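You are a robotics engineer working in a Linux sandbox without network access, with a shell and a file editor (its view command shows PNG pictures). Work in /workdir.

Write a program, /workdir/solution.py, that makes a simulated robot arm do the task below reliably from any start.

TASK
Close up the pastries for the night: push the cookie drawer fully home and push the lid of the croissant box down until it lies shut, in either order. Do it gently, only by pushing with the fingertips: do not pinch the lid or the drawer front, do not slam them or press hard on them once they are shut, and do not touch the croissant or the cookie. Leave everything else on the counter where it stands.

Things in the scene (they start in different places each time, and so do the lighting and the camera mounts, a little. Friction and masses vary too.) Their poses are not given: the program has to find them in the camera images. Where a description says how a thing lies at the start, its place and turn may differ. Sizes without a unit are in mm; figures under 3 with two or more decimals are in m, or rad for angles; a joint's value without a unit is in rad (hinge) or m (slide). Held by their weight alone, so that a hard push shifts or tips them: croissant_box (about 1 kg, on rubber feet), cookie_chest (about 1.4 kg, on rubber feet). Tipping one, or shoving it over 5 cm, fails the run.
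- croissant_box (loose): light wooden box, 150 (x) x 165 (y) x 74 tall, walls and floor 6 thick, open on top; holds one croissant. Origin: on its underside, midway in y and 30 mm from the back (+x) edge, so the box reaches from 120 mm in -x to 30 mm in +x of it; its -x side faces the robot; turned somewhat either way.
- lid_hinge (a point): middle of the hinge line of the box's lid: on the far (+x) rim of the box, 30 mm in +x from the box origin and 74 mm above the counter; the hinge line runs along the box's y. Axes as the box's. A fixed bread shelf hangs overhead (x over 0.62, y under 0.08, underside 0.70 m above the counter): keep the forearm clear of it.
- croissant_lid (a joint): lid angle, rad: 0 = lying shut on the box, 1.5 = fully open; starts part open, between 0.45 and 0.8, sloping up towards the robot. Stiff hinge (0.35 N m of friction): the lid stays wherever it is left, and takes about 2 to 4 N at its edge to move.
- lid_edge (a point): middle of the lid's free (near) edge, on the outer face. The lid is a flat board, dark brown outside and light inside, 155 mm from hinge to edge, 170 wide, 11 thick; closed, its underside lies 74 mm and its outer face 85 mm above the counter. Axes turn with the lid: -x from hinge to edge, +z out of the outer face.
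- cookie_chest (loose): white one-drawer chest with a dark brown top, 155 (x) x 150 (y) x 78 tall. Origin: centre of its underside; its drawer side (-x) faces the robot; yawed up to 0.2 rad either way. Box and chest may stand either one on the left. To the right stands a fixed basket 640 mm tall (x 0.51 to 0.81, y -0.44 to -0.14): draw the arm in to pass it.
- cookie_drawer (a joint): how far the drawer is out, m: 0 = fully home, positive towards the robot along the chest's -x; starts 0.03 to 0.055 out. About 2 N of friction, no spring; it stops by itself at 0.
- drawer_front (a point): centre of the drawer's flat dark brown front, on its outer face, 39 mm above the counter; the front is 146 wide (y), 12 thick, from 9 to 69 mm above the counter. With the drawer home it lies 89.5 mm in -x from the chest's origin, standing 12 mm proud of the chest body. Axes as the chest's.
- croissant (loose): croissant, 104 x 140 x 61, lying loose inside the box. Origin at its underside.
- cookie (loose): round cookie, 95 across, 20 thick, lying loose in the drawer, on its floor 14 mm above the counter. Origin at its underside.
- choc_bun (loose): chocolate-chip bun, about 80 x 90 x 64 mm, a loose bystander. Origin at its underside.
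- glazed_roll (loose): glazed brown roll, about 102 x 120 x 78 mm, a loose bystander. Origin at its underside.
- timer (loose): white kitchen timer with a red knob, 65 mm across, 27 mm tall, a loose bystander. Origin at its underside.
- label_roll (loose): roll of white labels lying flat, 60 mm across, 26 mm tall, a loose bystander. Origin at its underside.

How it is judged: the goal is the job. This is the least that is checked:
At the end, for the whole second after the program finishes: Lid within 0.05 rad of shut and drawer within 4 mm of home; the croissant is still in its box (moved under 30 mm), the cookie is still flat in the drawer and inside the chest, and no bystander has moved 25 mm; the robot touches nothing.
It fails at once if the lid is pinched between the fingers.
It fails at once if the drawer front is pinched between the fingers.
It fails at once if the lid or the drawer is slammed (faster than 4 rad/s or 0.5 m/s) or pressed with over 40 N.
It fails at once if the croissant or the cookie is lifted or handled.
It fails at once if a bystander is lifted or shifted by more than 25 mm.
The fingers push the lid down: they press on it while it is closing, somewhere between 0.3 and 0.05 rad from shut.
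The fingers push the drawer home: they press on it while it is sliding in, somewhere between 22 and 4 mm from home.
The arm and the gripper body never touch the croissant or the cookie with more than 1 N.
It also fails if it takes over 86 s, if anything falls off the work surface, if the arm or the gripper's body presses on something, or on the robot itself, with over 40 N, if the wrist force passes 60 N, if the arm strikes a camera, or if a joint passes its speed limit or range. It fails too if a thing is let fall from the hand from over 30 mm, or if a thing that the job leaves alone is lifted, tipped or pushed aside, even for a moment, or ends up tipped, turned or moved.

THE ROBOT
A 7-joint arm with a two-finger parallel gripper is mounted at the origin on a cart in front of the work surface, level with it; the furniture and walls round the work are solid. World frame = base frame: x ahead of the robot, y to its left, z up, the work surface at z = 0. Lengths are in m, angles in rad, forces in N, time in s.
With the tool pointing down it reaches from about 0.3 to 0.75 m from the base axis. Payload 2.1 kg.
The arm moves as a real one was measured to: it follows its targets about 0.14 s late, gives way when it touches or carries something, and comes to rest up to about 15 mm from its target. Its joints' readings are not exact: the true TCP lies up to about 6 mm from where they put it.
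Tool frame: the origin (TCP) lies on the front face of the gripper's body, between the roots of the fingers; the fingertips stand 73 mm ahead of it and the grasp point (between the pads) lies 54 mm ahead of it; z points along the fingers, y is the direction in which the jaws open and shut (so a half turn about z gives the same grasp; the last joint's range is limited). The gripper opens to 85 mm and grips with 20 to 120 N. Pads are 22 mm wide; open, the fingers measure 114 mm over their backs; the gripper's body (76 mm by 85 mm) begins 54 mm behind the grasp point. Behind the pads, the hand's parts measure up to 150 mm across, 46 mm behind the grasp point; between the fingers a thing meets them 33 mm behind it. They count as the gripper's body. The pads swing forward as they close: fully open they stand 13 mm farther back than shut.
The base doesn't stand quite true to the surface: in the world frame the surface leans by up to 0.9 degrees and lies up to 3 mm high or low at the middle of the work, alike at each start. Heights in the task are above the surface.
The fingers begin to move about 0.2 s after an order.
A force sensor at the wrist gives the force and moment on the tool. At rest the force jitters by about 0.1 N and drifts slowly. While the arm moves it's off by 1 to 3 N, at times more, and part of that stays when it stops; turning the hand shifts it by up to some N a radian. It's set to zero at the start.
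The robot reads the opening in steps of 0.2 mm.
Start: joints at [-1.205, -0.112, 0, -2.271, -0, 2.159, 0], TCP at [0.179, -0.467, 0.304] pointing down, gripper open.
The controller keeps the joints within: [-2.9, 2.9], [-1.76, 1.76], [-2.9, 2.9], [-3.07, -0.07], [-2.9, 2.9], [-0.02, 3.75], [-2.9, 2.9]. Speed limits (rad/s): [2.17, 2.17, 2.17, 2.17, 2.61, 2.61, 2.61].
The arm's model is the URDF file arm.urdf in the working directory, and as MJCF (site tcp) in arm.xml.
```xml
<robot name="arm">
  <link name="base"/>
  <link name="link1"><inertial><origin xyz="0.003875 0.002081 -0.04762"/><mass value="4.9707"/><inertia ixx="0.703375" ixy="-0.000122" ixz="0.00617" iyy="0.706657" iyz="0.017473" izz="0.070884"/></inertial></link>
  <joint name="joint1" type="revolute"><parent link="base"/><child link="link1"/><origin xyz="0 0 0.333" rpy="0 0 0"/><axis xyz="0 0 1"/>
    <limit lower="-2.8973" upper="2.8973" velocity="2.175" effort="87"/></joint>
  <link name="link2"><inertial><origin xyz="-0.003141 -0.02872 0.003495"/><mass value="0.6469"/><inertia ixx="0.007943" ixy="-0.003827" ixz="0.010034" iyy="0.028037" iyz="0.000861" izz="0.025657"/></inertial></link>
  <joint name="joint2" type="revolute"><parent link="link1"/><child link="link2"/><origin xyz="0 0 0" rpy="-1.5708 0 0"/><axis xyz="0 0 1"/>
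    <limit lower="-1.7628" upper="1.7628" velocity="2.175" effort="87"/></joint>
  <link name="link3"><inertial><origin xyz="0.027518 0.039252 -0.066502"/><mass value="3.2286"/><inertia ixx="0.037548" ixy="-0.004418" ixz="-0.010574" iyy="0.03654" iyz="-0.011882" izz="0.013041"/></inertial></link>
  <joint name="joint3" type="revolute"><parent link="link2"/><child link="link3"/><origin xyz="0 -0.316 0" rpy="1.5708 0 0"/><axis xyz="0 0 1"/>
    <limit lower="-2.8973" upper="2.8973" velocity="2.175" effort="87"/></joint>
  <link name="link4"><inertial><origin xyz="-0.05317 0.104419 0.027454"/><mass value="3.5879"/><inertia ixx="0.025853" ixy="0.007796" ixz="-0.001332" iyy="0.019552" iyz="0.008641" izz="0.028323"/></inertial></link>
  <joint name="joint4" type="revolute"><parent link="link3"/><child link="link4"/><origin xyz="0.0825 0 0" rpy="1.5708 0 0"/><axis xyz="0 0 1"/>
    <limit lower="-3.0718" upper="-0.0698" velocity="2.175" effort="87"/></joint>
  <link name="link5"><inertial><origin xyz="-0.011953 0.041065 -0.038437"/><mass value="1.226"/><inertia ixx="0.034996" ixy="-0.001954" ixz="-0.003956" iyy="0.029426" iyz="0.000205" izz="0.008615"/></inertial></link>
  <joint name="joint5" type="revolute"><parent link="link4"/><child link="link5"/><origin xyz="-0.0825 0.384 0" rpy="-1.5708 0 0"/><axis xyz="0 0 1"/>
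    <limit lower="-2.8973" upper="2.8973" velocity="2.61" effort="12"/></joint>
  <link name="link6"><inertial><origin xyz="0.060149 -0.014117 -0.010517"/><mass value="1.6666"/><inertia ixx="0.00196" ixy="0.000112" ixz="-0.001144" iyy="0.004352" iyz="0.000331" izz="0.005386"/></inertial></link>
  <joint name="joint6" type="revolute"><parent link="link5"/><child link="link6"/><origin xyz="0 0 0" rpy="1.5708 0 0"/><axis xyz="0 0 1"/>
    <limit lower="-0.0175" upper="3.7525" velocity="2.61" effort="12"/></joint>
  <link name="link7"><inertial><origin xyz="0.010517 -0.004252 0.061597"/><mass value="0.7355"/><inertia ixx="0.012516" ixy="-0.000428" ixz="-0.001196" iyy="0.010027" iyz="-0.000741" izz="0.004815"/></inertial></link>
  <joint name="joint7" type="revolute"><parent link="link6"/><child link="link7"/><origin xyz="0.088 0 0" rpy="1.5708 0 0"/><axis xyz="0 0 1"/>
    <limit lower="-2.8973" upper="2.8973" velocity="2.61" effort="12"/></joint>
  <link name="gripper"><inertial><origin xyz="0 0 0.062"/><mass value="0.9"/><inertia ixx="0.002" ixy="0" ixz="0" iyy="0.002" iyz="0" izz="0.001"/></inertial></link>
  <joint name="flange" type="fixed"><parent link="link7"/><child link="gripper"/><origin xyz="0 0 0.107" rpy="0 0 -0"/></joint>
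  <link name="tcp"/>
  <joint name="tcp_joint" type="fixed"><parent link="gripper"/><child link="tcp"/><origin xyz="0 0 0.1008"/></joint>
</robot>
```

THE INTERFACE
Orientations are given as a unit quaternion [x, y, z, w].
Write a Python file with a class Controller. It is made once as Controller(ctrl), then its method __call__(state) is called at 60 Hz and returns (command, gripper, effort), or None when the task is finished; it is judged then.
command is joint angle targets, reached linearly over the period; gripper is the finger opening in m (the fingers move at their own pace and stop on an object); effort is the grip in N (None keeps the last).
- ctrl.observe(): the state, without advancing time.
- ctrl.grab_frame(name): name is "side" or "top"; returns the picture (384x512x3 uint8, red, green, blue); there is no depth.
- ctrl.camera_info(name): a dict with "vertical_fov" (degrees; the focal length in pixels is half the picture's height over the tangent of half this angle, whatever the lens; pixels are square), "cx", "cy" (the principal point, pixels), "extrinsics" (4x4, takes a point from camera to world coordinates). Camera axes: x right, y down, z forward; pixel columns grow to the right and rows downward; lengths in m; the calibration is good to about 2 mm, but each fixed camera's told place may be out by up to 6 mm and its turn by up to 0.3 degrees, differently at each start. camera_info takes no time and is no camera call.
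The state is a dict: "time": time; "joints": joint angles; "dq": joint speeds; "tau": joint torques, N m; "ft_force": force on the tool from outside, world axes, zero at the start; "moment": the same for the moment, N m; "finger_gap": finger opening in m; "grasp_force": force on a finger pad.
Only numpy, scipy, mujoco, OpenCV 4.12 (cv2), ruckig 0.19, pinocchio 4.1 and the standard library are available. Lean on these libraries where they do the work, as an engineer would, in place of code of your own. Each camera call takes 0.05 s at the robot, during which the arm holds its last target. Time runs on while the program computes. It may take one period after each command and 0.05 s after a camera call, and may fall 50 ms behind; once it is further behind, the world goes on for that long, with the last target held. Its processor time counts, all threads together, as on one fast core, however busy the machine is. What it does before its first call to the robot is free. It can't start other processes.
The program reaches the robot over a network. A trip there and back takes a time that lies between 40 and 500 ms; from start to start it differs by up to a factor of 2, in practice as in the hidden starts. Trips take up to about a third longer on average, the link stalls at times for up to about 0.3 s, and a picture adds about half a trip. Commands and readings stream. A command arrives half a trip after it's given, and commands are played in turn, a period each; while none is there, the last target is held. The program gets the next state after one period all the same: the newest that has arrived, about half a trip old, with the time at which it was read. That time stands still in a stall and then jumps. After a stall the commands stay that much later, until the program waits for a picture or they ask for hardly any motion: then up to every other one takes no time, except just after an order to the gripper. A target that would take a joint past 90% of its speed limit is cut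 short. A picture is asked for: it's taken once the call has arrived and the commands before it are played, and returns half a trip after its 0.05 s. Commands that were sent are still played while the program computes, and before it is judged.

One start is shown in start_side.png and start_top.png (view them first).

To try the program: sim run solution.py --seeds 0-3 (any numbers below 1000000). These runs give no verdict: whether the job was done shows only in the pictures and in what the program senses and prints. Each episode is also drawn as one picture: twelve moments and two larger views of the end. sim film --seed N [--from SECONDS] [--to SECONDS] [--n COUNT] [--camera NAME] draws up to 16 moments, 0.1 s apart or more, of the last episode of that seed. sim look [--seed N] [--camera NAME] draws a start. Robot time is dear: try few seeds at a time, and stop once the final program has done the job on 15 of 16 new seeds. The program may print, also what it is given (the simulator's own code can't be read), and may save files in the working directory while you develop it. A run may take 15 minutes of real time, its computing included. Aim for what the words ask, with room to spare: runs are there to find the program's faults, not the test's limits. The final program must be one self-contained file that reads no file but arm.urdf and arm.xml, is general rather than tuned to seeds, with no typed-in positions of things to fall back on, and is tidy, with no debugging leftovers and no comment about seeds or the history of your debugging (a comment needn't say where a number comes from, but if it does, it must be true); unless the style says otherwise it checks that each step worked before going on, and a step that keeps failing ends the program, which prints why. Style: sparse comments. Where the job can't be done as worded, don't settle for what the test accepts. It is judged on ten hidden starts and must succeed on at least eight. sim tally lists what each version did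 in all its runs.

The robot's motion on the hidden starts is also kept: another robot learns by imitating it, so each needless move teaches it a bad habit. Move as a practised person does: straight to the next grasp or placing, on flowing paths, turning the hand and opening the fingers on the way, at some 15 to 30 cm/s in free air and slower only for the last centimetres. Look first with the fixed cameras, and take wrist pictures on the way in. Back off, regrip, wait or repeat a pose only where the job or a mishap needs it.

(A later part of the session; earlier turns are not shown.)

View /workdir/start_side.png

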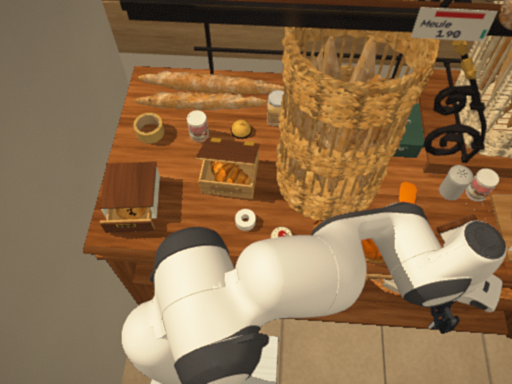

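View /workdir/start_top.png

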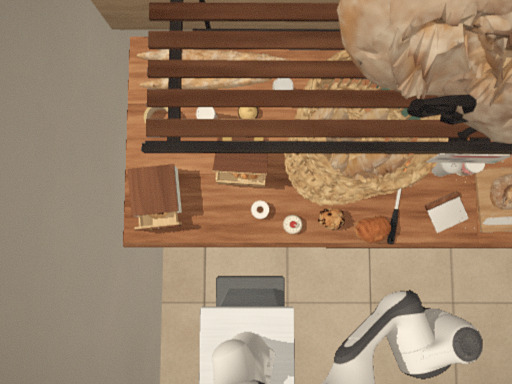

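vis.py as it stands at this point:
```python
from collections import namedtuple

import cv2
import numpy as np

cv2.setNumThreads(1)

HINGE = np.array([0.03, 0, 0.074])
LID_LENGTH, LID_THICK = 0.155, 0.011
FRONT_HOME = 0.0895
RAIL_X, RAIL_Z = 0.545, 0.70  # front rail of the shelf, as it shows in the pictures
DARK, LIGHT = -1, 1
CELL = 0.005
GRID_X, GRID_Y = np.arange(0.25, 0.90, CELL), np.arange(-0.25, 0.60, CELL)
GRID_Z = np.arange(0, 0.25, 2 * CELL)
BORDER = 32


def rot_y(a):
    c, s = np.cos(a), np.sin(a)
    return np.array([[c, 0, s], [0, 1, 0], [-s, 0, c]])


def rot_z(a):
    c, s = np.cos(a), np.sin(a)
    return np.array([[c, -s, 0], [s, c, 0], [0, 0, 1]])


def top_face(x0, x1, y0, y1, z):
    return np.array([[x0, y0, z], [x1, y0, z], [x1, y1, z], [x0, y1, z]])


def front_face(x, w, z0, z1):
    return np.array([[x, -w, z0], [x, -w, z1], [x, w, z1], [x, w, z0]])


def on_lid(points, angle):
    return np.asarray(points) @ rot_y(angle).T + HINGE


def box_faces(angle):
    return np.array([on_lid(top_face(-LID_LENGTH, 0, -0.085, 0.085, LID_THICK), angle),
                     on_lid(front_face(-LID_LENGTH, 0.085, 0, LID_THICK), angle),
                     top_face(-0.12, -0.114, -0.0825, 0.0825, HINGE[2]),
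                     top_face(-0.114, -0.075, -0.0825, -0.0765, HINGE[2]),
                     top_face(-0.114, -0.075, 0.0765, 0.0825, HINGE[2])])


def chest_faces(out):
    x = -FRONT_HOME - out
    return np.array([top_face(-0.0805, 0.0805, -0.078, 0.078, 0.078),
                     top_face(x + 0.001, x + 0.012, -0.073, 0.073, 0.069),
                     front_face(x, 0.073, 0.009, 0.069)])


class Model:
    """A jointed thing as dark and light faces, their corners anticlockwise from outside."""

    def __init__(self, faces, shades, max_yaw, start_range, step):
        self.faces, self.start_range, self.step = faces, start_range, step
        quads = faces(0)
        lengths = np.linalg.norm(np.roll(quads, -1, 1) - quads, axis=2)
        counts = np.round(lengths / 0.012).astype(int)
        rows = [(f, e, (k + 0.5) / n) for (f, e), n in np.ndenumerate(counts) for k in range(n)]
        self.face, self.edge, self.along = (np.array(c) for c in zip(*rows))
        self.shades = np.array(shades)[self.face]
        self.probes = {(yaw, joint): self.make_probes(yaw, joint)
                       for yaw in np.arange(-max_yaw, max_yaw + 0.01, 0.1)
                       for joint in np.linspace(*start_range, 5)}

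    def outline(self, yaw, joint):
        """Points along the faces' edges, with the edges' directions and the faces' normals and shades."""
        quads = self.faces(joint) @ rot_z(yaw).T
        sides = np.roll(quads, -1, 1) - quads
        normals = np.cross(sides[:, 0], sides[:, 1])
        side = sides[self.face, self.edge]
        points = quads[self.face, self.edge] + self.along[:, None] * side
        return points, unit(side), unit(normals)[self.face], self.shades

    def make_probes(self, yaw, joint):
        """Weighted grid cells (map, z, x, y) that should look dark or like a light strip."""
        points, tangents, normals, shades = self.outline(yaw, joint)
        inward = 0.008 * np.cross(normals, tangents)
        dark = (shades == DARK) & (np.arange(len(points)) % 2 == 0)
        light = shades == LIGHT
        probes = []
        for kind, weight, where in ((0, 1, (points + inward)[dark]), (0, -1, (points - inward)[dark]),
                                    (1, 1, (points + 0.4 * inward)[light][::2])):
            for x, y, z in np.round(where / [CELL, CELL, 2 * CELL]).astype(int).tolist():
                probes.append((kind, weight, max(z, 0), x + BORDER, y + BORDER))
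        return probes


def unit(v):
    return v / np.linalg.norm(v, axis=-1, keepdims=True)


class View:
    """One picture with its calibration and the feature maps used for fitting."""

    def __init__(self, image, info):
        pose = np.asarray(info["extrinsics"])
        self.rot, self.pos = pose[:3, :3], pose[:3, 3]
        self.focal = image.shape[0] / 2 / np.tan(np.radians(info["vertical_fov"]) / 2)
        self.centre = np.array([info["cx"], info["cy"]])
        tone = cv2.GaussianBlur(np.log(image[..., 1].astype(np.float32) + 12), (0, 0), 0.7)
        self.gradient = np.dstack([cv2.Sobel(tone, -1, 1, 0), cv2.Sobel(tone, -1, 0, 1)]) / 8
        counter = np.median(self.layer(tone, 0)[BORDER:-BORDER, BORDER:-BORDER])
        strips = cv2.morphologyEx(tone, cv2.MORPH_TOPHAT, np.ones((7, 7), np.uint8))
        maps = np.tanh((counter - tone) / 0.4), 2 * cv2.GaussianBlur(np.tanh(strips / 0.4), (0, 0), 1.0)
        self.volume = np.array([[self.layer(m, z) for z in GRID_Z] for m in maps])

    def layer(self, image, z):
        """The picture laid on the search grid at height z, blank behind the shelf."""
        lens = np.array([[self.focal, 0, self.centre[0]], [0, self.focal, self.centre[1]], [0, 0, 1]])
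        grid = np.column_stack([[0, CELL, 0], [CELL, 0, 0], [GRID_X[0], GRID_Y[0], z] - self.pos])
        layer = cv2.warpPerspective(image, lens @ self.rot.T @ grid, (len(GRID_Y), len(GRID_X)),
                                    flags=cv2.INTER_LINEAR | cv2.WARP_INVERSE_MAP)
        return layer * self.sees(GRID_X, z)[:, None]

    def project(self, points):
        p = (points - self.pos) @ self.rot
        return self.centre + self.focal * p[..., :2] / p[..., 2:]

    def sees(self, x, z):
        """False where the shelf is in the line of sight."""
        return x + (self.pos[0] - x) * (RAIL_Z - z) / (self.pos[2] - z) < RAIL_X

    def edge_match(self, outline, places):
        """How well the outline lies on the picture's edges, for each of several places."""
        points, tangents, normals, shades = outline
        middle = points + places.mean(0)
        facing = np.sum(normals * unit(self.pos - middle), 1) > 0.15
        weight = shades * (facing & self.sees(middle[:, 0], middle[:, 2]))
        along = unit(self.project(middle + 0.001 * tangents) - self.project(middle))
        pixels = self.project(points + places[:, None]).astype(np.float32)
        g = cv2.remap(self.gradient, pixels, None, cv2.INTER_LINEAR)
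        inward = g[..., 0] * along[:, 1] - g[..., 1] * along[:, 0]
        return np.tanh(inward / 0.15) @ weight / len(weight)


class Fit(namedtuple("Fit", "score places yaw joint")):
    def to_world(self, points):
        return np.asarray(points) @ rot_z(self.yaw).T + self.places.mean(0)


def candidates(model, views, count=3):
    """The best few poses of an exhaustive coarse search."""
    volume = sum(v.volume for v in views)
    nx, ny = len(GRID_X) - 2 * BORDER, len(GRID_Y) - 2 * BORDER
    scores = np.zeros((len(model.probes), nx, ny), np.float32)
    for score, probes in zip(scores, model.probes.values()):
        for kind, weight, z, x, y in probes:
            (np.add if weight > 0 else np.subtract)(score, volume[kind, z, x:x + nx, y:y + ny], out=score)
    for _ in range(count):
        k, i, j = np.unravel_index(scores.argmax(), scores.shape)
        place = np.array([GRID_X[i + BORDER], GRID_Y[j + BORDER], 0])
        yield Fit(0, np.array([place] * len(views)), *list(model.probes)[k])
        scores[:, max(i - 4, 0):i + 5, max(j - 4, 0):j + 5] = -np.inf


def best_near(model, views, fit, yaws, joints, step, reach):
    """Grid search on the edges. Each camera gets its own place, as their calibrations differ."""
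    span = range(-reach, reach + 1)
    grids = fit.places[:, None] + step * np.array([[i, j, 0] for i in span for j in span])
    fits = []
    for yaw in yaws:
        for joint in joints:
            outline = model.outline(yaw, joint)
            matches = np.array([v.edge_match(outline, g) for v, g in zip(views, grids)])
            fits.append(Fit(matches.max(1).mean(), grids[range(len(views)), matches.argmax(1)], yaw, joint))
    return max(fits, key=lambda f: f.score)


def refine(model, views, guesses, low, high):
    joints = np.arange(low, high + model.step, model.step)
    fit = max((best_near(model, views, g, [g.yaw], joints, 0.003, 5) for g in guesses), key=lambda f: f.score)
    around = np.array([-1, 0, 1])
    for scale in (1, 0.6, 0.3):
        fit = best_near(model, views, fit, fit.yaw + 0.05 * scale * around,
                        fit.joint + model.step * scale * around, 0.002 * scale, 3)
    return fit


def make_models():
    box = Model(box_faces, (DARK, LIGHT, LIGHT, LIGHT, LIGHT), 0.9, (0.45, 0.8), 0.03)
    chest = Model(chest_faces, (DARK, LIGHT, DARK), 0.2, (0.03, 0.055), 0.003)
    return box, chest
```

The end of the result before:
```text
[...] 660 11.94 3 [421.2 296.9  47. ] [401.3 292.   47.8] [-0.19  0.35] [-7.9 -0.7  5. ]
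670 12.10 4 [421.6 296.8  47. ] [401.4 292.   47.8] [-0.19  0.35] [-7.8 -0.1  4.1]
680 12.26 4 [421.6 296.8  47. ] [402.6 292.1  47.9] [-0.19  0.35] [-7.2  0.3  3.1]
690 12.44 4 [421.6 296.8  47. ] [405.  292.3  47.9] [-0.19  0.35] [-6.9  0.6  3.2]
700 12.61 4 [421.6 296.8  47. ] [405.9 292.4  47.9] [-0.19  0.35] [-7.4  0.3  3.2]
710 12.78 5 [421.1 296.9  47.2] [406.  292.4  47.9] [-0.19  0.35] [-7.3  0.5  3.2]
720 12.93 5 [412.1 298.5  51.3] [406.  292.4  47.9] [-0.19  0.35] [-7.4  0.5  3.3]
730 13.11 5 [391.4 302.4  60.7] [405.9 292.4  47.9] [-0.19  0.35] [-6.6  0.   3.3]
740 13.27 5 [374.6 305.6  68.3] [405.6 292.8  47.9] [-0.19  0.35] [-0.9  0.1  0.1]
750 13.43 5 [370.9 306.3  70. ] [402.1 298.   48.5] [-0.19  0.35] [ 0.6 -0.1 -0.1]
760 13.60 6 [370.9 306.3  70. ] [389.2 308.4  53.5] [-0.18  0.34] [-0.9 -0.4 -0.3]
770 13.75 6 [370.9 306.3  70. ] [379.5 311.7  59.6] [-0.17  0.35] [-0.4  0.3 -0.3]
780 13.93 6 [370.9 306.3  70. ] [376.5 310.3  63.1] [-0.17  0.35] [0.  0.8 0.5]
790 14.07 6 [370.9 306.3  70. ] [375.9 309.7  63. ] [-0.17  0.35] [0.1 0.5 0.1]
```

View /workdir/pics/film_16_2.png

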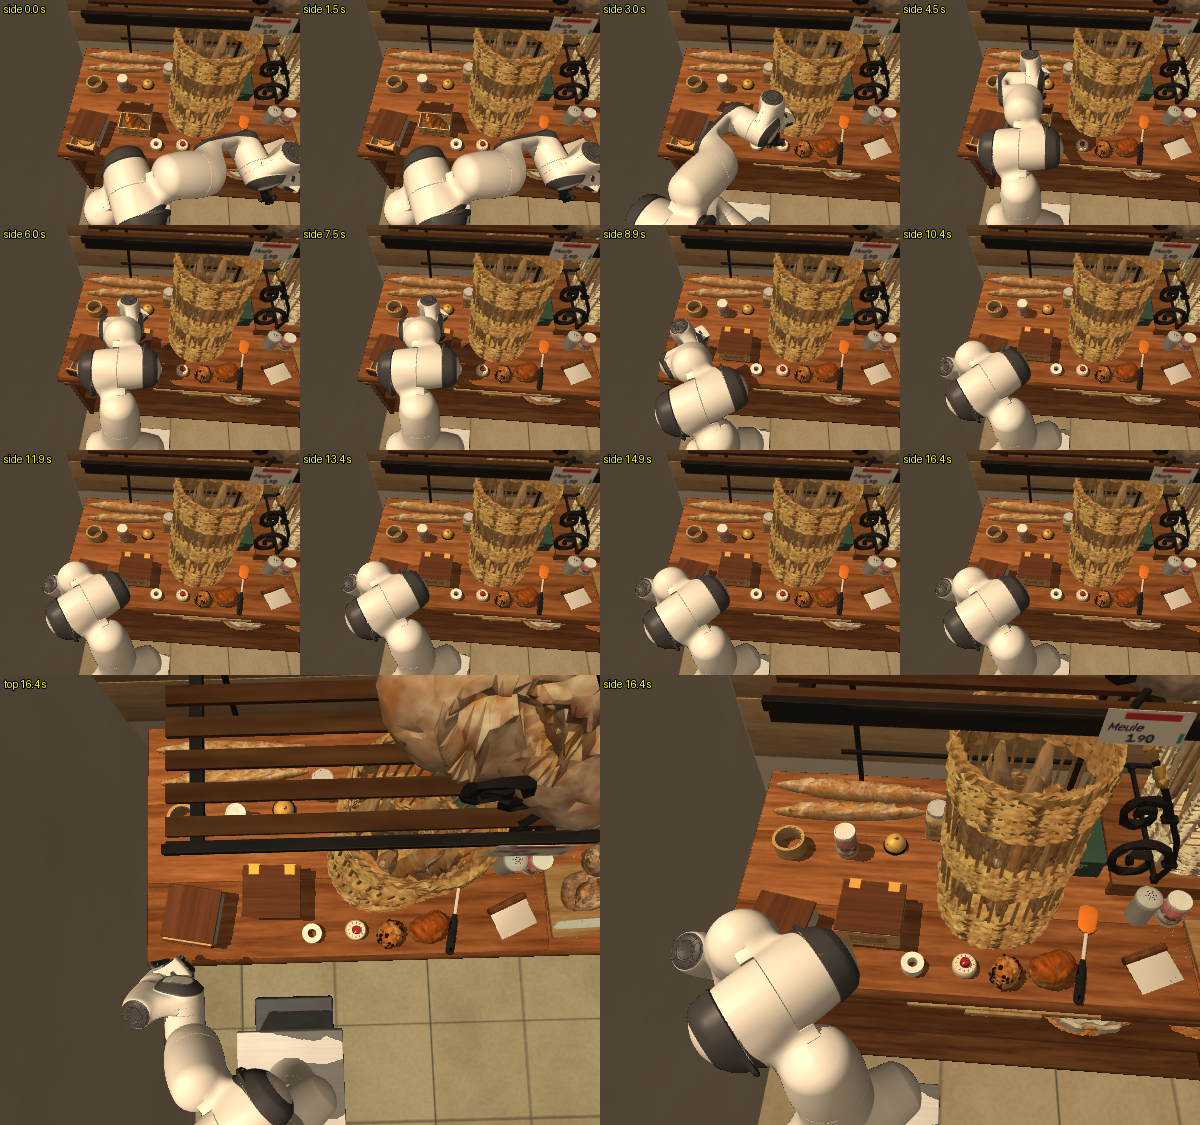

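```bash
cd /workdir; cat > t3.py <<'E'
from vis import *
import pickle,sys,vis; sys.modules["program"]=vis
M=make_models(); R=[]
for s,n in ((1,584),(2,617)):
    d=pickle.load(open(f'data/s{s}.pkl','rb')); L,F=pickle.load(open(f'data/log_{n}.pkl','rb'))
    im=cv2.imread(f'pics/end_{n}.png')[:,512:,::-1].copy()
    v=View(im,d['top_info'])
    for m,f in zip(M,F):
        g=refine(m,[v],[f._replace(places=f.places[1:])],0,m.start_range[1])
        print(s,g.score,g.places-f.places[1:],g.yaw-f.yaw,g.joint)
    R.append(np.hstack([cv2.resize(a[130:260,105:300],None,fx=4,fy=4,interpolation=cv2.INTER_CUBIC) for a in (d['top'],im)]))
cv2.imwrite('pics/t.png',np.vstack(R)[...,::-1])
E
python t3.py
```

View /workdir/pics/t.png

```text
1 0.18033276800416764 [[-0.0038 -0.0044  0.    ]] 0.020000000000000018 0.237
1 0.43208725583060403 [[ 0.0198 -0.0024  0.    ]] 0.015 0.0021000000000000003
2 0.16233069738494227 [[-0.0036 -0.003   0.    ]] 0.015 -0.057
2 0.4367015806351549 [[ 0.0072 -0.0006  0.    ]] 0.0 0.0018
```

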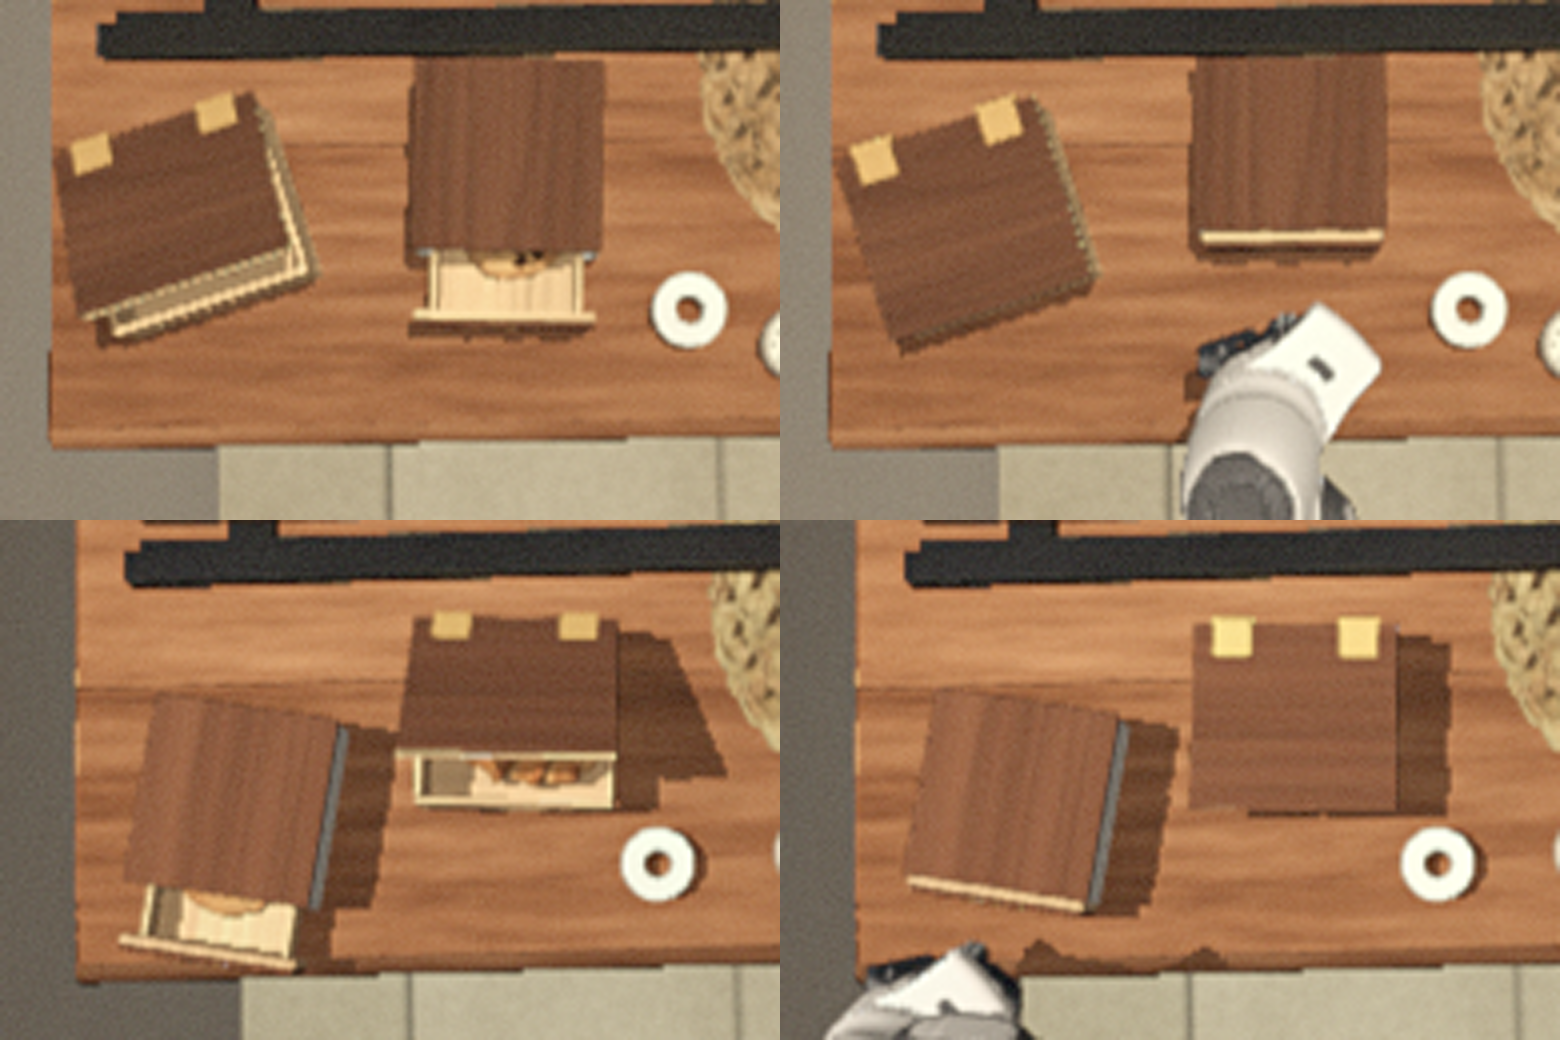

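```bash
cd /workdir; cat > solution.py <<'E'
"""Push the croissant box's lid shut, then push the cookie drawer home, with closed fingertips.

Both things are found by fitting their dark and light faces to the two fixed cameras' pictures.
Each push ends when the force rises above what it took to move the lid or the drawer.
"""
from collections import deque, namedtuple

import cv2
import mujoco
import numpy as np
from ruckig import InputParameter, OutputParameter, Result, Ruckig

cv2.setNumThreads(1)

HINGE = np.array([0.03, 0, 0.074])
LID_LENGTH, LID_THICK = 0.155, 0.011
FRONT_HOME = 0.0895
RAIL_X, RAIL_Z = 0.545, 0.70  # front rail of the shelf, as it shows in the pictures

DARK, LIGHT = -1, 1
CELL, BORDER = 0.005, 32
GRID_X, GRID_Y = np.arange(0.25, 0.90, CELL), np.arange(-0.25, 0.60, CELL)
GRID_Z = np.arange(0, 0.25, 2 * CELL)
MIN_SCORE = 0.3

DT = 1 / 60
TIP, TIP_HALF_WIDTH = 0.073, 0.011
FREE_SPEED, ACCEL, JERK = 0.28, 0.6, 8.0
PAST_BASKET = np.array([0.35, -0.02, 0.25, 0, 0])
CLEAR_OF_BASKET_Y = 0.0
LID_RADIUS = 0.125
DRAWER_HEIGHT, DRAWER_TILT = 0.047, 0.2
STOP_WINDOW = 0.014  # how far a stop may lie from where the cameras put it
DRAWER_TOLERANCE = 0.004
BUMP_FORCE = 25.0
ATTEMPTS = 3


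class Failure(Exception):
    pass


def rot_y(a):
    c, s = np.cos(a), np.sin(a)
    return np.array([[c, 0, s], [0, 1, 0], [-s, 0, c]])


def rot_z(a):
    c, s = np.cos(a), np.sin(a)
    return np.array([[c, -s, 0], [s, c, 0], [0, 0, 1]])


def unit(v):
    return v / np.linalg.norm(v, axis=-1, keepdims=True)


# Vision

def top_face(x0, x1, y0, y1, z):
    return np.array([[x0, y0, z], [x1, y0, z], [x1, y1, z], [x0, y1, z]])


def front_face(x, w, z0, z1):
    return np.array([[x, -w, z0], [x, -w, z1], [x, w, z1], [x, w, z0]])


def on_lid(points, angle):
    return np.asarray(points) @ rot_y(angle).T + HINGE


def box_faces(angle):
    return np.array([on_lid(top_face(-LID_LENGTH, 0, -0.085, 0.085, LID_THICK), angle),
                     on_lid(front_face(-LID_LENGTH, 0.085, 0, LID_THICK), angle),
                     top_face(-0.12, -0.114, -0.0825, 0.0825, HINGE[2]),
                     top_face(-0.114, -0.075, -0.0825, -0.0765, HINGE[2]),
                     top_face(-0.114, -0.075, 0.0765, 0.0825, HINGE[2])])


def chest_faces(out):
    x = -FRONT_HOME - out
    return np.array([top_face(-0.0805, 0.0805, -0.078, 0.078, 0.078),
                     top_face(x + 0.001, x + 0.012, -0.073, 0.073, 0.069),
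                     front_face(x, 0.073, 0.009, 0.069)])


class Model:
    """A jointed thing as dark and light faces, their corners anticlockwise from outside."""

    def __init__(self, name, faces, shades, max_yaw, start_range, step):
        self.name, self.faces, self.start_range, self.step = name, faces, start_range, step
        quads = faces(0)
        counts = np.round(np.linalg.norm(np.roll(quads, -1, 1) - quads, axis=2) / 0.012).astype(int)
        rows = [(f, e, (k + 0.5) / n) for (f, e), n in np.ndenumerate(counts) for k in range(n)]
        self.face, self.edge, self.along = (np.array(column) for column in zip(*rows))
        self.shades = np.array(shades)[self.face]
        self.probes = {(yaw, joint): self.make_probes(yaw, joint)
                       for yaw in np.arange(-max_yaw, max_yaw + 0.01, 0.1)
                       for joint in np.linspace(*start_range, 5)}

    def outline(self, yaw, joint):
        """Points along the edges, with the edges' directions and the faces' normals and shades."""
        quads = self.faces(joint) @ rot_z(yaw).T
        sides = np.roll(quads, -1, 1) - quads
        normals = np.cross(sides[:, 0], sides[:, 1])
        side = sides[self.face, self.edge]
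        points = quads[self.face, self.edge] + self.along[:, None] * side
        return points, unit(side), unit(normals)[self.face], self.shades

    def make_probes(self, yaw, joint):
        """Grid cells that should look dark (or, just outside, not dark) or like a light strip."""
        points, tangents, normals, shades = self.outline(yaw, joint)
        inward = 0.008 * np.cross(normals, tangents)
        groups = ((0, np.add, (points + inward)[shades == DARK]),
                  (0, np.subtract, (points - inward)[shades == DARK]),
                  (1, np.add, (points + 0.4 * inward)[shades == LIGHT]))
        return [(feature, vote, max(z, 0), x + BORDER, y + BORDER) for feature, vote, where in groups
                for x, y, z in np.round(where[::2] / [CELL, CELL, 2 * CELL]).astype(int).tolist()]


class Fit(namedtuple("Fit", "score places yaw joint")):
    """A model's pose, with one place for each camera, as their calibrations differ."""

    def to_world(self, points):
        return np.asarray(points) @ rot_z(self.yaw).T + self.places.mean(0)


class View:
    """One picture with its calibration."""

    def __init__(self, image, info):
        pose = np.asarray(info["extrinsics"])
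        focal = image.shape[0] / 2 / np.tan(np.radians(info["vertical_fov"]) / 2)
        self.matrix = np.array([[focal, 0, info["cx"]], [0, focal, info["cy"]], [0, 0, 1]]) @ pose[:3, :3].T
        self.pos = pose[:3, 3]
        self.tone = cv2.GaussianBlur(np.log(image[..., 1].astype(np.float32) + 12), (0, 0), 0.7)
        self.gradient = np.dstack([cv2.Sobel(self.tone, -1, 1, 0), cv2.Sobel(self.tone, -1, 0, 1)]) / 8

    def project(self, points):
        p = (points - self.pos) @ self.matrix.T
        return p[..., :2] / p[..., 2:]

    def sees(self, x, z):
        """False where the shelf is in the line of sight."""
        return x + (self.pos[0] - x) * (RAIL_Z - z) / (self.pos[2] - z) < RAIL_X

    def layer(self, image, z):
        grid = np.column_stack([[0, CELL, 0], [CELL, 0, 0], [GRID_X[0], GRID_Y[0], z] - self.pos])
        layer = cv2.warpPerspective(image, self.matrix @ grid, (len(GRID_Y), len(GRID_X)),
                                    flags=cv2.INTER_LINEAR | cv2.WARP_INVERSE_MAP)
        return layer * self.sees(GRID_X, z)[:, None]

    def volume(self):
        """Darkness and light strips, laid on the search grid at each height."""
        counter = np.median(self.layer(self.tone, 0)[BORDER:-BORDER, BORDER:-BORDER])
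        strips = cv2.morphologyEx(self.tone, cv2.MORPH_TOPHAT, np.ones((7, 7), np.uint8))
        features = np.tanh((counter - self.tone) / 0.4), 2 * cv2.GaussianBlur(np.tanh(strips / 0.4), (0, 0), 1)
        return np.array([[self.layer(feature, z) for z in GRID_Z] for feature in features])

    def edge_match(self, outline, places):
        """How well the outline lies on the picture's edges, at each of the places."""
        points, tangents, normals, shades = outline
        middle = points + places.mean(0)
        facing = np.sum(normals * unit(self.pos - middle), 1) > 0.15
        weight = shades * (facing & self.sees(middle[:, 0], middle[:, 2]))
        along = unit(self.project(middle + 0.001 * tangents) - self.project(middle))
        pixels = self.project(points + places[:, None]).astype(np.float32)
        g = cv2.remap(self.gradient, pixels, None, cv2.INTER_LINEAR)
        inward = g[..., 0] * along[:, 1] - g[..., 1] * along[:, 0]
        return np.tanh(inward / 0.15) @ weight / len(weight)


def candidates(model, volume, taken=None, count=3):
    """The best few poses of an exhaustive coarse search, away from a place already taken."""
    xs, ys = GRID_X[BORDER:-BORDER], GRID_Y[BORDER:-BORDER]
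    nx, ny = len(xs), len(ys)
    scores = np.zeros((len(model.probes), nx, ny), np.float32)
    for score, probes in zip(scores, model.probes.values()):
        for feature, vote, z, x, y in probes:
            vote(score, volume[feature, z, x:x + nx, y:y + ny], out=score)
    if taken is not None:
        scores[:, np.hypot(xs[:, None] - taken[0], ys - taken[1]) < 0.13] = -np.inf
    for _ in range(count):
        k, i, j = np.unravel_index(scores.argmax(), scores.shape)
        yield Fit(0, np.array([[xs[i], ys[j], 0]] * 2), *list(model.probes)[k])
        scores[:, max(i - 4, 0):i + 5, max(j - 4, 0):j + 5] = -np.inf


def best_near(model, views, fit, yaws, joints, step, reach):
    span = range(-reach, reach + 1)
    grids = fit.places[:, None] + step * np.array([[i, j, 0] for i in span for j in span])
    fits = []
    for yaw in yaws:
        for joint in joints:
            outline = model.outline(yaw, joint)
            matches = np.array([view.edge_match(outline, grid) for view, grid in zip(views, grids)])
            fits.append(Fit(matches.max(1).mean(), grids[range(len(views)), matches.argmax(1)], yaw, joint))
    return max(fits, key=lambda f: f.score)


def refine(model, views, guesses, lowest_joint):
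    joints = np.arange(lowest_joint, model.start_range[1] + model.step, model.step)
    fit = max((best_near(model, views, g, [g.yaw], joints, 0.003, 5) for g in guesses), key=lambda f: f.score)
    around = np.array([-1, 0, 1])
    for scale in (1, 0.6, 0.3):
        fit = best_near(model, views, fit, fit.yaw + 0.05 * scale * around,
                        fit.joint + model.step * scale * around, 0.002 * scale, 3)
    return fit


# Motion. A pose is (x, y, z, tilt, spin) of the closed fingertips. The arm stays in one upright
# plane; tilt leans the fingertips outwards in that plane and spin is the last joint's angle.

Leg = namedtuple("Leg", "pose speed corner", defaults=[0.0])


class Arm:
    PITCH_JOINTS = [1, 3, 5]

    def __init__(self):
        self.model = mujoco.MjModel.from_xml_path("arm.xml")
        self.data = mujoco.MjData(self.model)

    def pose(self, q):
        self.data.qpos[:] = q
        mujoco.mj_kinematics(self.model, self.data)
        tip = self.data.site_xpos[0] + TIP * self.data.site_xmat[0, 2::3]
        return np.r_[tip, q[5] + q[3] - q[1], q[6]]

    def solve(self, q, pose):
        q = np.array([np.arctan2(pose[1], pose[0]), q[1], 0, q[3], 0, q[5], pose[4]])
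        jac = np.zeros((3, 7))
        for _ in range(3):
            now = self.pose(q)
            mujoco.mj_comPos(self.model, self.data)
            mujoco.mj_jac(self.model, self.data, jac, None, now[:3], self.model.site_bodyid[0])
            rows = np.vstack([jac[:, self.PITCH_JOINTS], [-1, 1, 1]])
            q[self.PITCH_JOINTS] += np.linalg.lstsq(rows, (pose - now)[:4], rcond=1e-3)[0]
        return q


def distance(delta):
    return np.linalg.norm(delta * [1, 1, 1, 0.15, 0.15], axis=-1)


def rounded_path(start, legs):
    """Poses about a millimetre apart along the legs, and the speed limit on the way to each."""
    poses, speeds = [start], [legs[0].speed]
    for (corner, speed, radius), following in zip(legs, legs[1:] + legs[-1:]):
        before, after = distance(corner - poses[-1]), distance(following.pose - corner)
        radius = min(radius, before, 0.6 * after)
        enter = corner + (poses[-1] - corner) * radius / max(before, 1e-9)
        leave = corner + (following.pose - corner) * radius / max(after, 1e-9)
        line = np.linspace(poses[-1], enter, int((before - radius) / 0.001) + 2)
        u = np.linspace(0, 1, int(2 * radius / 0.001) + 2)[:, None]
        bend = (1 - u) ** 2 * enter + 2 * u * (1 - u) * corner + u ** 2 * leave
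        poses += [*line, *bend]
        speeds += [speed] * (len(line) + len(bend))
    keep = np.r_[True, distance(np.diff(poses, axis=0)) > 1e-6]
    return np.array(poses)[keep], np.array(speeds)[keep]


def trajectory(start, legs):
    poses, speeds = rounded_path(start, legs)
    steps = np.diff(poses, axis=0)
    lengths = distance(steps)
    s = np.r_[0, np.cumsum(lengths)]
    curvature = distance(np.diff(steps / lengths[:, None], axis=0)) / lengths[1:]
    speeds[1:-1] = np.minimum(speeds[1:-1], np.sqrt(ACCEL / curvature.clip(1e-6)).clip(0.04))

    otg, now, out = Ruckig(1, DT), InputParameter(1), OutputParameter(1)
    now.current_position, now.target_position = [0.0], [s[-1]]
    now.max_acceleration, now.max_jerk = [ACCEL], [JERK]
    result = Result.Working
    while result == Result.Working:
        here = now.current_position[0]
        ahead = slice(min(np.searchsorted(s, here), len(s) - 1), None)
        room = (s[ahead] - here - 0.001 - 0.06 * now.current_velocity[0]).clip(0)
        now.max_velocity = [np.sqrt(speeds[ahead] ** 2 + 1.4 * ACCEL * room).min()]
        result = otg.update(now, out)
        out.pass_to_input(now)
        yield np.array([np.interp(out.new_position[0], s, column) for column in poses.T])


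class StopFeeler:
    """Feels for a hard stop near `goal`: a rise in force over that of the last centimetre's sliding."""

    def __init__(self, goal, direction, rise):
        self.goal, self.direction, self.rise = goal, np.asarray(direction), rise
        self.travel, self.force = [], []
        self.felt = False

    def done(self, tip, force):
        here = (tip - self.goal) @ self.direction
        if here < -3 * STOP_WINDOW:
            self.travel, self.force = [], []
        self.travel.append(here)
        self.force.append(-force @ self.direction)
        behind = here - np.array(self.travel)
        sliding = np.array(self.force)[(behind > 0.0015) & (behind < 0.012)]
        if here > -STOP_WINDOW and len(sliding):
            self.felt = min(self.force[-3:]) > np.median(sliding) + self.rise
        return self.felt or here > STOP_WINDOW


class Controller:
    def __init__(self, ctrl):
        self.ctrl = ctrl
        self.arm = Arm()
        self.box = Model("croissant box", box_faces, (DARK, LIGHT, LIGHT, LIGHT, LIGHT), 0.9, (0.45, 0.8), 0.03)
        self.chest = Model("cookie chest", chest_faces, (DARK, LIGHT, DARK), 0.2, (0.03, 0.055), 0.003)
        self.state = self.q = self.pose = self.start = None
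        self.trail = deque(maxlen=60)
        self.job = self.run()

    def __call__(self, state):
        self.state = state
        try:
            self.pose = next(self.job)
        except StopIteration:
            return None
        except Failure as failure:
            print("Stopped:", failure)
            return None
        self.q = self.arm.solve(self.q, self.pose)
        self.trail.append(self.pose)
        return self.q, 0.0, 20.0

    def run(self):
        self.q = np.array(self.state["joints"])
        self.pose = self.start = self.arm.pose(self.q)
        box, chest = self.find_things()
        lift_off = yield from self.shut_lid(box)
        yield from self.shut_drawer(chest, lift_off)

    def look(self, *cameras):
        return [View(self.ctrl.grab_frame(name), self.ctrl.camera_info(name)) for name in cameras]

    def find_things(self):
        for _ in range(ATTEMPTS):
            views = self.look("side", "top")
            volume = sum(view.volume() for view in views)
            box = refine(self.box, views, candidates(self.box, volume), self.box.start_range[0])
            guesses = candidates(self.chest, volume, taken=box.to_world([-0.045, 0, 0]))
            chest = refine(self.chest, views, guesses, self.chest.start_range[0])
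            missing = [m.name for m, fit in ((self.box, box), (self.chest, chest)) if fit.score < MIN_SCORE]
            if not missing:
                return box, chest
        raise Failure(f"cannot find the {' or the '.join(missing)} in the pictures")

    def move(self, legs, feeler=None):
        for pose in trajectory(self.pose, legs):
            yield pose
            force = np.asarray(self.state["ft_force"])
            if np.linalg.norm(force) > BUMP_FORCE:
                yield from trajectory(self.pose, [Leg(self.trail[0], 0.1)])
                raise Failure("the hand ran into something")
            if feeler and feeler.done(self.arm.pose(self.state["joints"])[:3], force):
                return

    def shut_lid(self, box):
        """Returns the leg that lifts the fingertips off the shut lid."""
        for _ in range(ATTEMPTS):
            # Near the basket, press left of the lid's middle.
            middle = box.to_world(on_lid([-LID_RADIUS, 0, LID_THICK], 0))
            offset = np.clip((CLEAR_OF_BASKET_Y - middle[1]) / np.cos(box.yaw), 0, 0.05)

            def at(angle, lift=0.0):
                touch = on_lid([-LID_RADIUS, offset, LID_THICK], angle)
                return np.r_[box.to_world(touch + [TIP_HALF_WIDTH, 0, lift]), 0, 0]

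            angle = max(box.joint, 0.15)
            above = at(angle, 0.065)
            feeler = StopFeeler(at(0)[:3], [0, 0, -1], rise=3.5)
            yield from self.move([Leg(PAST_BASKET, FREE_SPEED, 0.15),
                                  Leg(above, FREE_SPEED, 0.04),
                                  Leg(at(angle, 0.008), 0.12, 0.01),
                                  *(Leg(at(a), 0.08, 0.01) for a in np.linspace(angle, 0.07, 6)[1:]),
                                  Leg(at(0, -0.04), 0.02)], feeler)
            if feeler.felt:
                print(f"Lid shut, {-1000 * feeler.travel[-1]:+.0f} mm from the expected height.")
                return Leg(at(0, 0.055), 0.2, 0.035)

            print("The lid did not come to its stop; looking again.")
            yield from self.move([Leg(above, 0.2, 0.03), Leg(PAST_BASKET, FREE_SPEED, 0.15),
                                  Leg(self.start, FREE_SPEED)])
            box = refine(self.box, self.look("side", "top"), [box], 0)
        raise Failure("the lid does not shut")

    def shut_drawer(self, chest, lift_off):
        lead_in = [lift_off]
        for attempt in range(ATTEMPTS):
            def at(out, height=DRAWER_HEIGHT):
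                tip = chest.to_world([-FRONT_HOME - out - TIP_HALF_WIDTH, 0, height])
                return np.r_[tip, DRAWER_TILT, np.arctan2(tip[1], tip[0]) - chest.yaw]

            out = max(chest.joint, 0.015)
            if lead_in:
                lead_in.append(Leg(at(out + 0.035, 0.13), FREE_SPEED, 0.05))
            # The chest slides at little more than the drawer's friction, so the first try is light.
            feeler = StopFeeler(at(0)[:3], rot_z(chest.yaw)[:, 0], rise=1.5 * (1 + attempt))
            yield from self.move([*lead_in,
                                  Leg(at(out + 0.035), 0.2, 0.025),
                                  Leg(at(out + 0.005), 0.1),
                                  Leg(at(0.006), 0.06),
                                  Leg(at(-0.035), 0.012)], feeler)
            lead_in = []
            yield from self.move([Leg(at(0.02), 0.2, 0.015), Leg(at(0.085, 0.09), 0.2)])

            seen = refine(self.chest, self.look("top"), [chest._replace(places=chest.places[1:])], 0)
            if seen.score < MIN_SCORE / 2:
                raise Failure("cannot see the chest to check the drawer")
            shift = seen.places[0] - chest.places[1]
            print(f"Drawer seen {1000 * seen.joint:.1f} mm out, stop {'felt' if feeler.felt else 'not felt'}.")
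            if seen.joint < DRAWER_TOLERANCE:
                return
            chest = seen._replace(places=chest.places + shift)
        raise Failure("the drawer does not go home")
E
cat > wrap.py <<'E'

_Base=Controller
_refine=refine
FITS=[]
def refine(*a):
    f=_refine(*a); FITS.append(tuple(f)); return f
class Controller(_Base):
    def __init__(s,c):
        super().__init__(c); s.log=[]; s.ims=[]; s.ph=0
    def look(s,*cams):
        r=[]
        for n in cams:
            s.ims.append((s.ctrl.grab_frame(n),s.ctrl.camera_info(n))); r.append(View(*s.ims[-1]))
        return r
    def move(s,*a):
        s.ph+=1
        yield from super().move(*a)
    def __call__(s,st):
        r=super().__call__(st)
        s.log.append(np.r_[st['time'],s.ph,s.pose,s.arm.pose(st['joints']),st['ft_force'],s.q,st['joints']])
        if r is None:
            import pickle
            n='%d_%d'%tuple(FITS[0][1].mean(0)[:2]*1e3)
            pickle.dump((s.log,FITS,s.ims),open(f'/workdir/data/run_{n}.pkl','wb'))
            print(n,' | '.join('%.2f %s %.2f %.3f'%(f[0],f[1].mean(0)[:2].round(3),f[2],f[3]) for f in FITS),'shift',((FITS[-1][1][0]-FITS[1][1][1])*1e3).round(1)[:2])
        return r
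E
cat > off.py <<'E'
# offline: ideal arm with a stop, checks paths and joint speeds
import solution as S, numpy as np, pickle, time
np.set_printoptions(precision=2,suppress=True,linewidth=200)
for s in range(14):
    d=pickle.load(open(f'data/s{s}.pkl','rb'))
    class C:
        def grab_frame(_,n): return d[n]
        def camera_info(_,n): return d[n+'_info']
    c=S.Controller(C()); st=dict(d['state']); Q=[];P=[];T=[]
    orig=S.StopFeeler.done
    def done(self,tip,f):
        orig(self,tip,f); self.felt=self.travel[-1]>0.01; return self.felt
    S.StopFeeler.done=done; S.DRAWER_TOLERANCE=1; S.print=lambda *a:None
    while True:
        t=time.process_time(); r=c(st); T.append(time.process_time()-t)
        if r is None: break
        st['joints']=r[0]; Q.append(r[0]); P.append(c.pose)
    S.StopFeeler.done=orig
    Q=np.array(Q);P=np.array(P)
    v=np.linalg.norm(np.diff(P[:,:3],axis=0),axis=1)*60
    print(s,len(Q)/60,'dq',np.abs(np.diff(Q,axis=0)).max(0)*60,'ddq %.1f'%(np.abs(np.diff(Q,2,axis=0)).max()*3600),'q4min %.2f'%Q[:,3].min(),'cpu',np.sort(T)[-4:]*1e3)
    if s in(1,2): print((v[::6]*100).round().astype(int))
E
OPENBLAS_NUM_THREADS=1 python off.py
```

```text
0 7.7 dq [0.84 0.84 0.   0.82 0.   0.33 0.36] ddq 2.9 q4min -2.73 cpu [  2.84   4.87 100.25 767.23]
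1 7.716666666666667 dq [0.84 0.74 0.   0.7  0.   0.45 0.09] ddq 2.6 q4min -2.89 cpu [  1.12   2.86  43.19 584.38]
[ 0  5 11 17 23 28 28 28 28 28 28 28 28 28 28 28 28 28 28 28 28 28 28 28 28 28 28 28 28 28 23 19 16 13 13 15 11 10 12  7  7  8  8  8  8  4  3  1  2  2  2  2  2  2  0  5 11 17 20 20 20 20 20 20 20 20
 20 15 12  7  8 10 15 19 15  9  3]
2 7.65 dq [0.84 0.84 0.   0.8  0.   0.32 0.52] ddq 2.8 q4min -2.73 cpu [  2.46   3.8   43.48 352.06]
[ 0  5 11 17 23 28 28 28 28 28 28 28 28 28 28 28 28 28 28 28 28 28 28 28 27 21 18 15 12 13 14 10 11 11  6  8  8  8  8  8  8  8  8  8  3  3  1  2  2  2  2  1  6 11 17 18 18 18 18 18 18 18 18 18 18 18
 18 16 12 10 11 14 19 17 11  5  0]
3 7.75 dq [0.83 0.83 0.   0.86 0.   0.32 0.41] ddq 2.7 q4min -2.72 cpu [  1.36   2.52  47.57 338.77]
4 7.766666666666667 dq [0.83 0.84 0.   0.85 0.   0.31 0.46] ddq 2.7 q4min -2.72 cpu [  1.05   1.9   35.24 325.38]
5 11.616666666666667 dq [0.84 0.7  0.   0.86 0.   0.56 0.32] ddq 2.7 q4min -2.73 cpu [  1.13   1.88  39.58 279.58]
6 7.166666666666667 dq [0.84 0.86 0.   0.75 0.   0.38 0.48] ddq 2.8 q4min -2.85 cpu [  1.04   1.87  37.76 286.93]
7 11.066666666666666 dq [0.84 0.69 0.   0.8  0.   0.61 0.09] ddq 2.9 q4min -2.74 cpu [  1.03   1.98  40.94 296.84]
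8 7.683333333333334 dq [0.83 0.85 0.   0.88 0.   0.38 0.37] ddq 2.7 q4min -2.88 cpu [  1.2    2.82  43.86 320.73]
9 11.583333333333334 dq [0.84 0.68 0.   0.8  0.   0.56 0.15] ddq 2.6 q4min -2.73 cpu [  1.12   2.04  44.51 324.99]
10 7.716666666666667 dq [0.83 0.84 0.   0.98 0.   0.46 0.21] ddq 2.5 q4min -2.89 cpu [  1.98   3.01  51.21 361.44]
11 7.633333333333334 dq [0.84 0.84 0.   0.79 0.   0.32 0.52] ddq 2.8 q4min -2.73 cpu [  1.67   3.    44.12 340.29]
12 11.183333333333334 dq [0.84 0.69 0.   0.96 0.   0.61 0.53] ddq 2.9 q4min -2.73 cpu [  1.54   3.63  52.87 357.64]
13 7.266666666666667 dq [0.84 0.88 0.   0.72 0.   0.35 0.48] ddq 3.1 q4min -2.73 cpu [  2.66   6.2  102.92 678.58]
```

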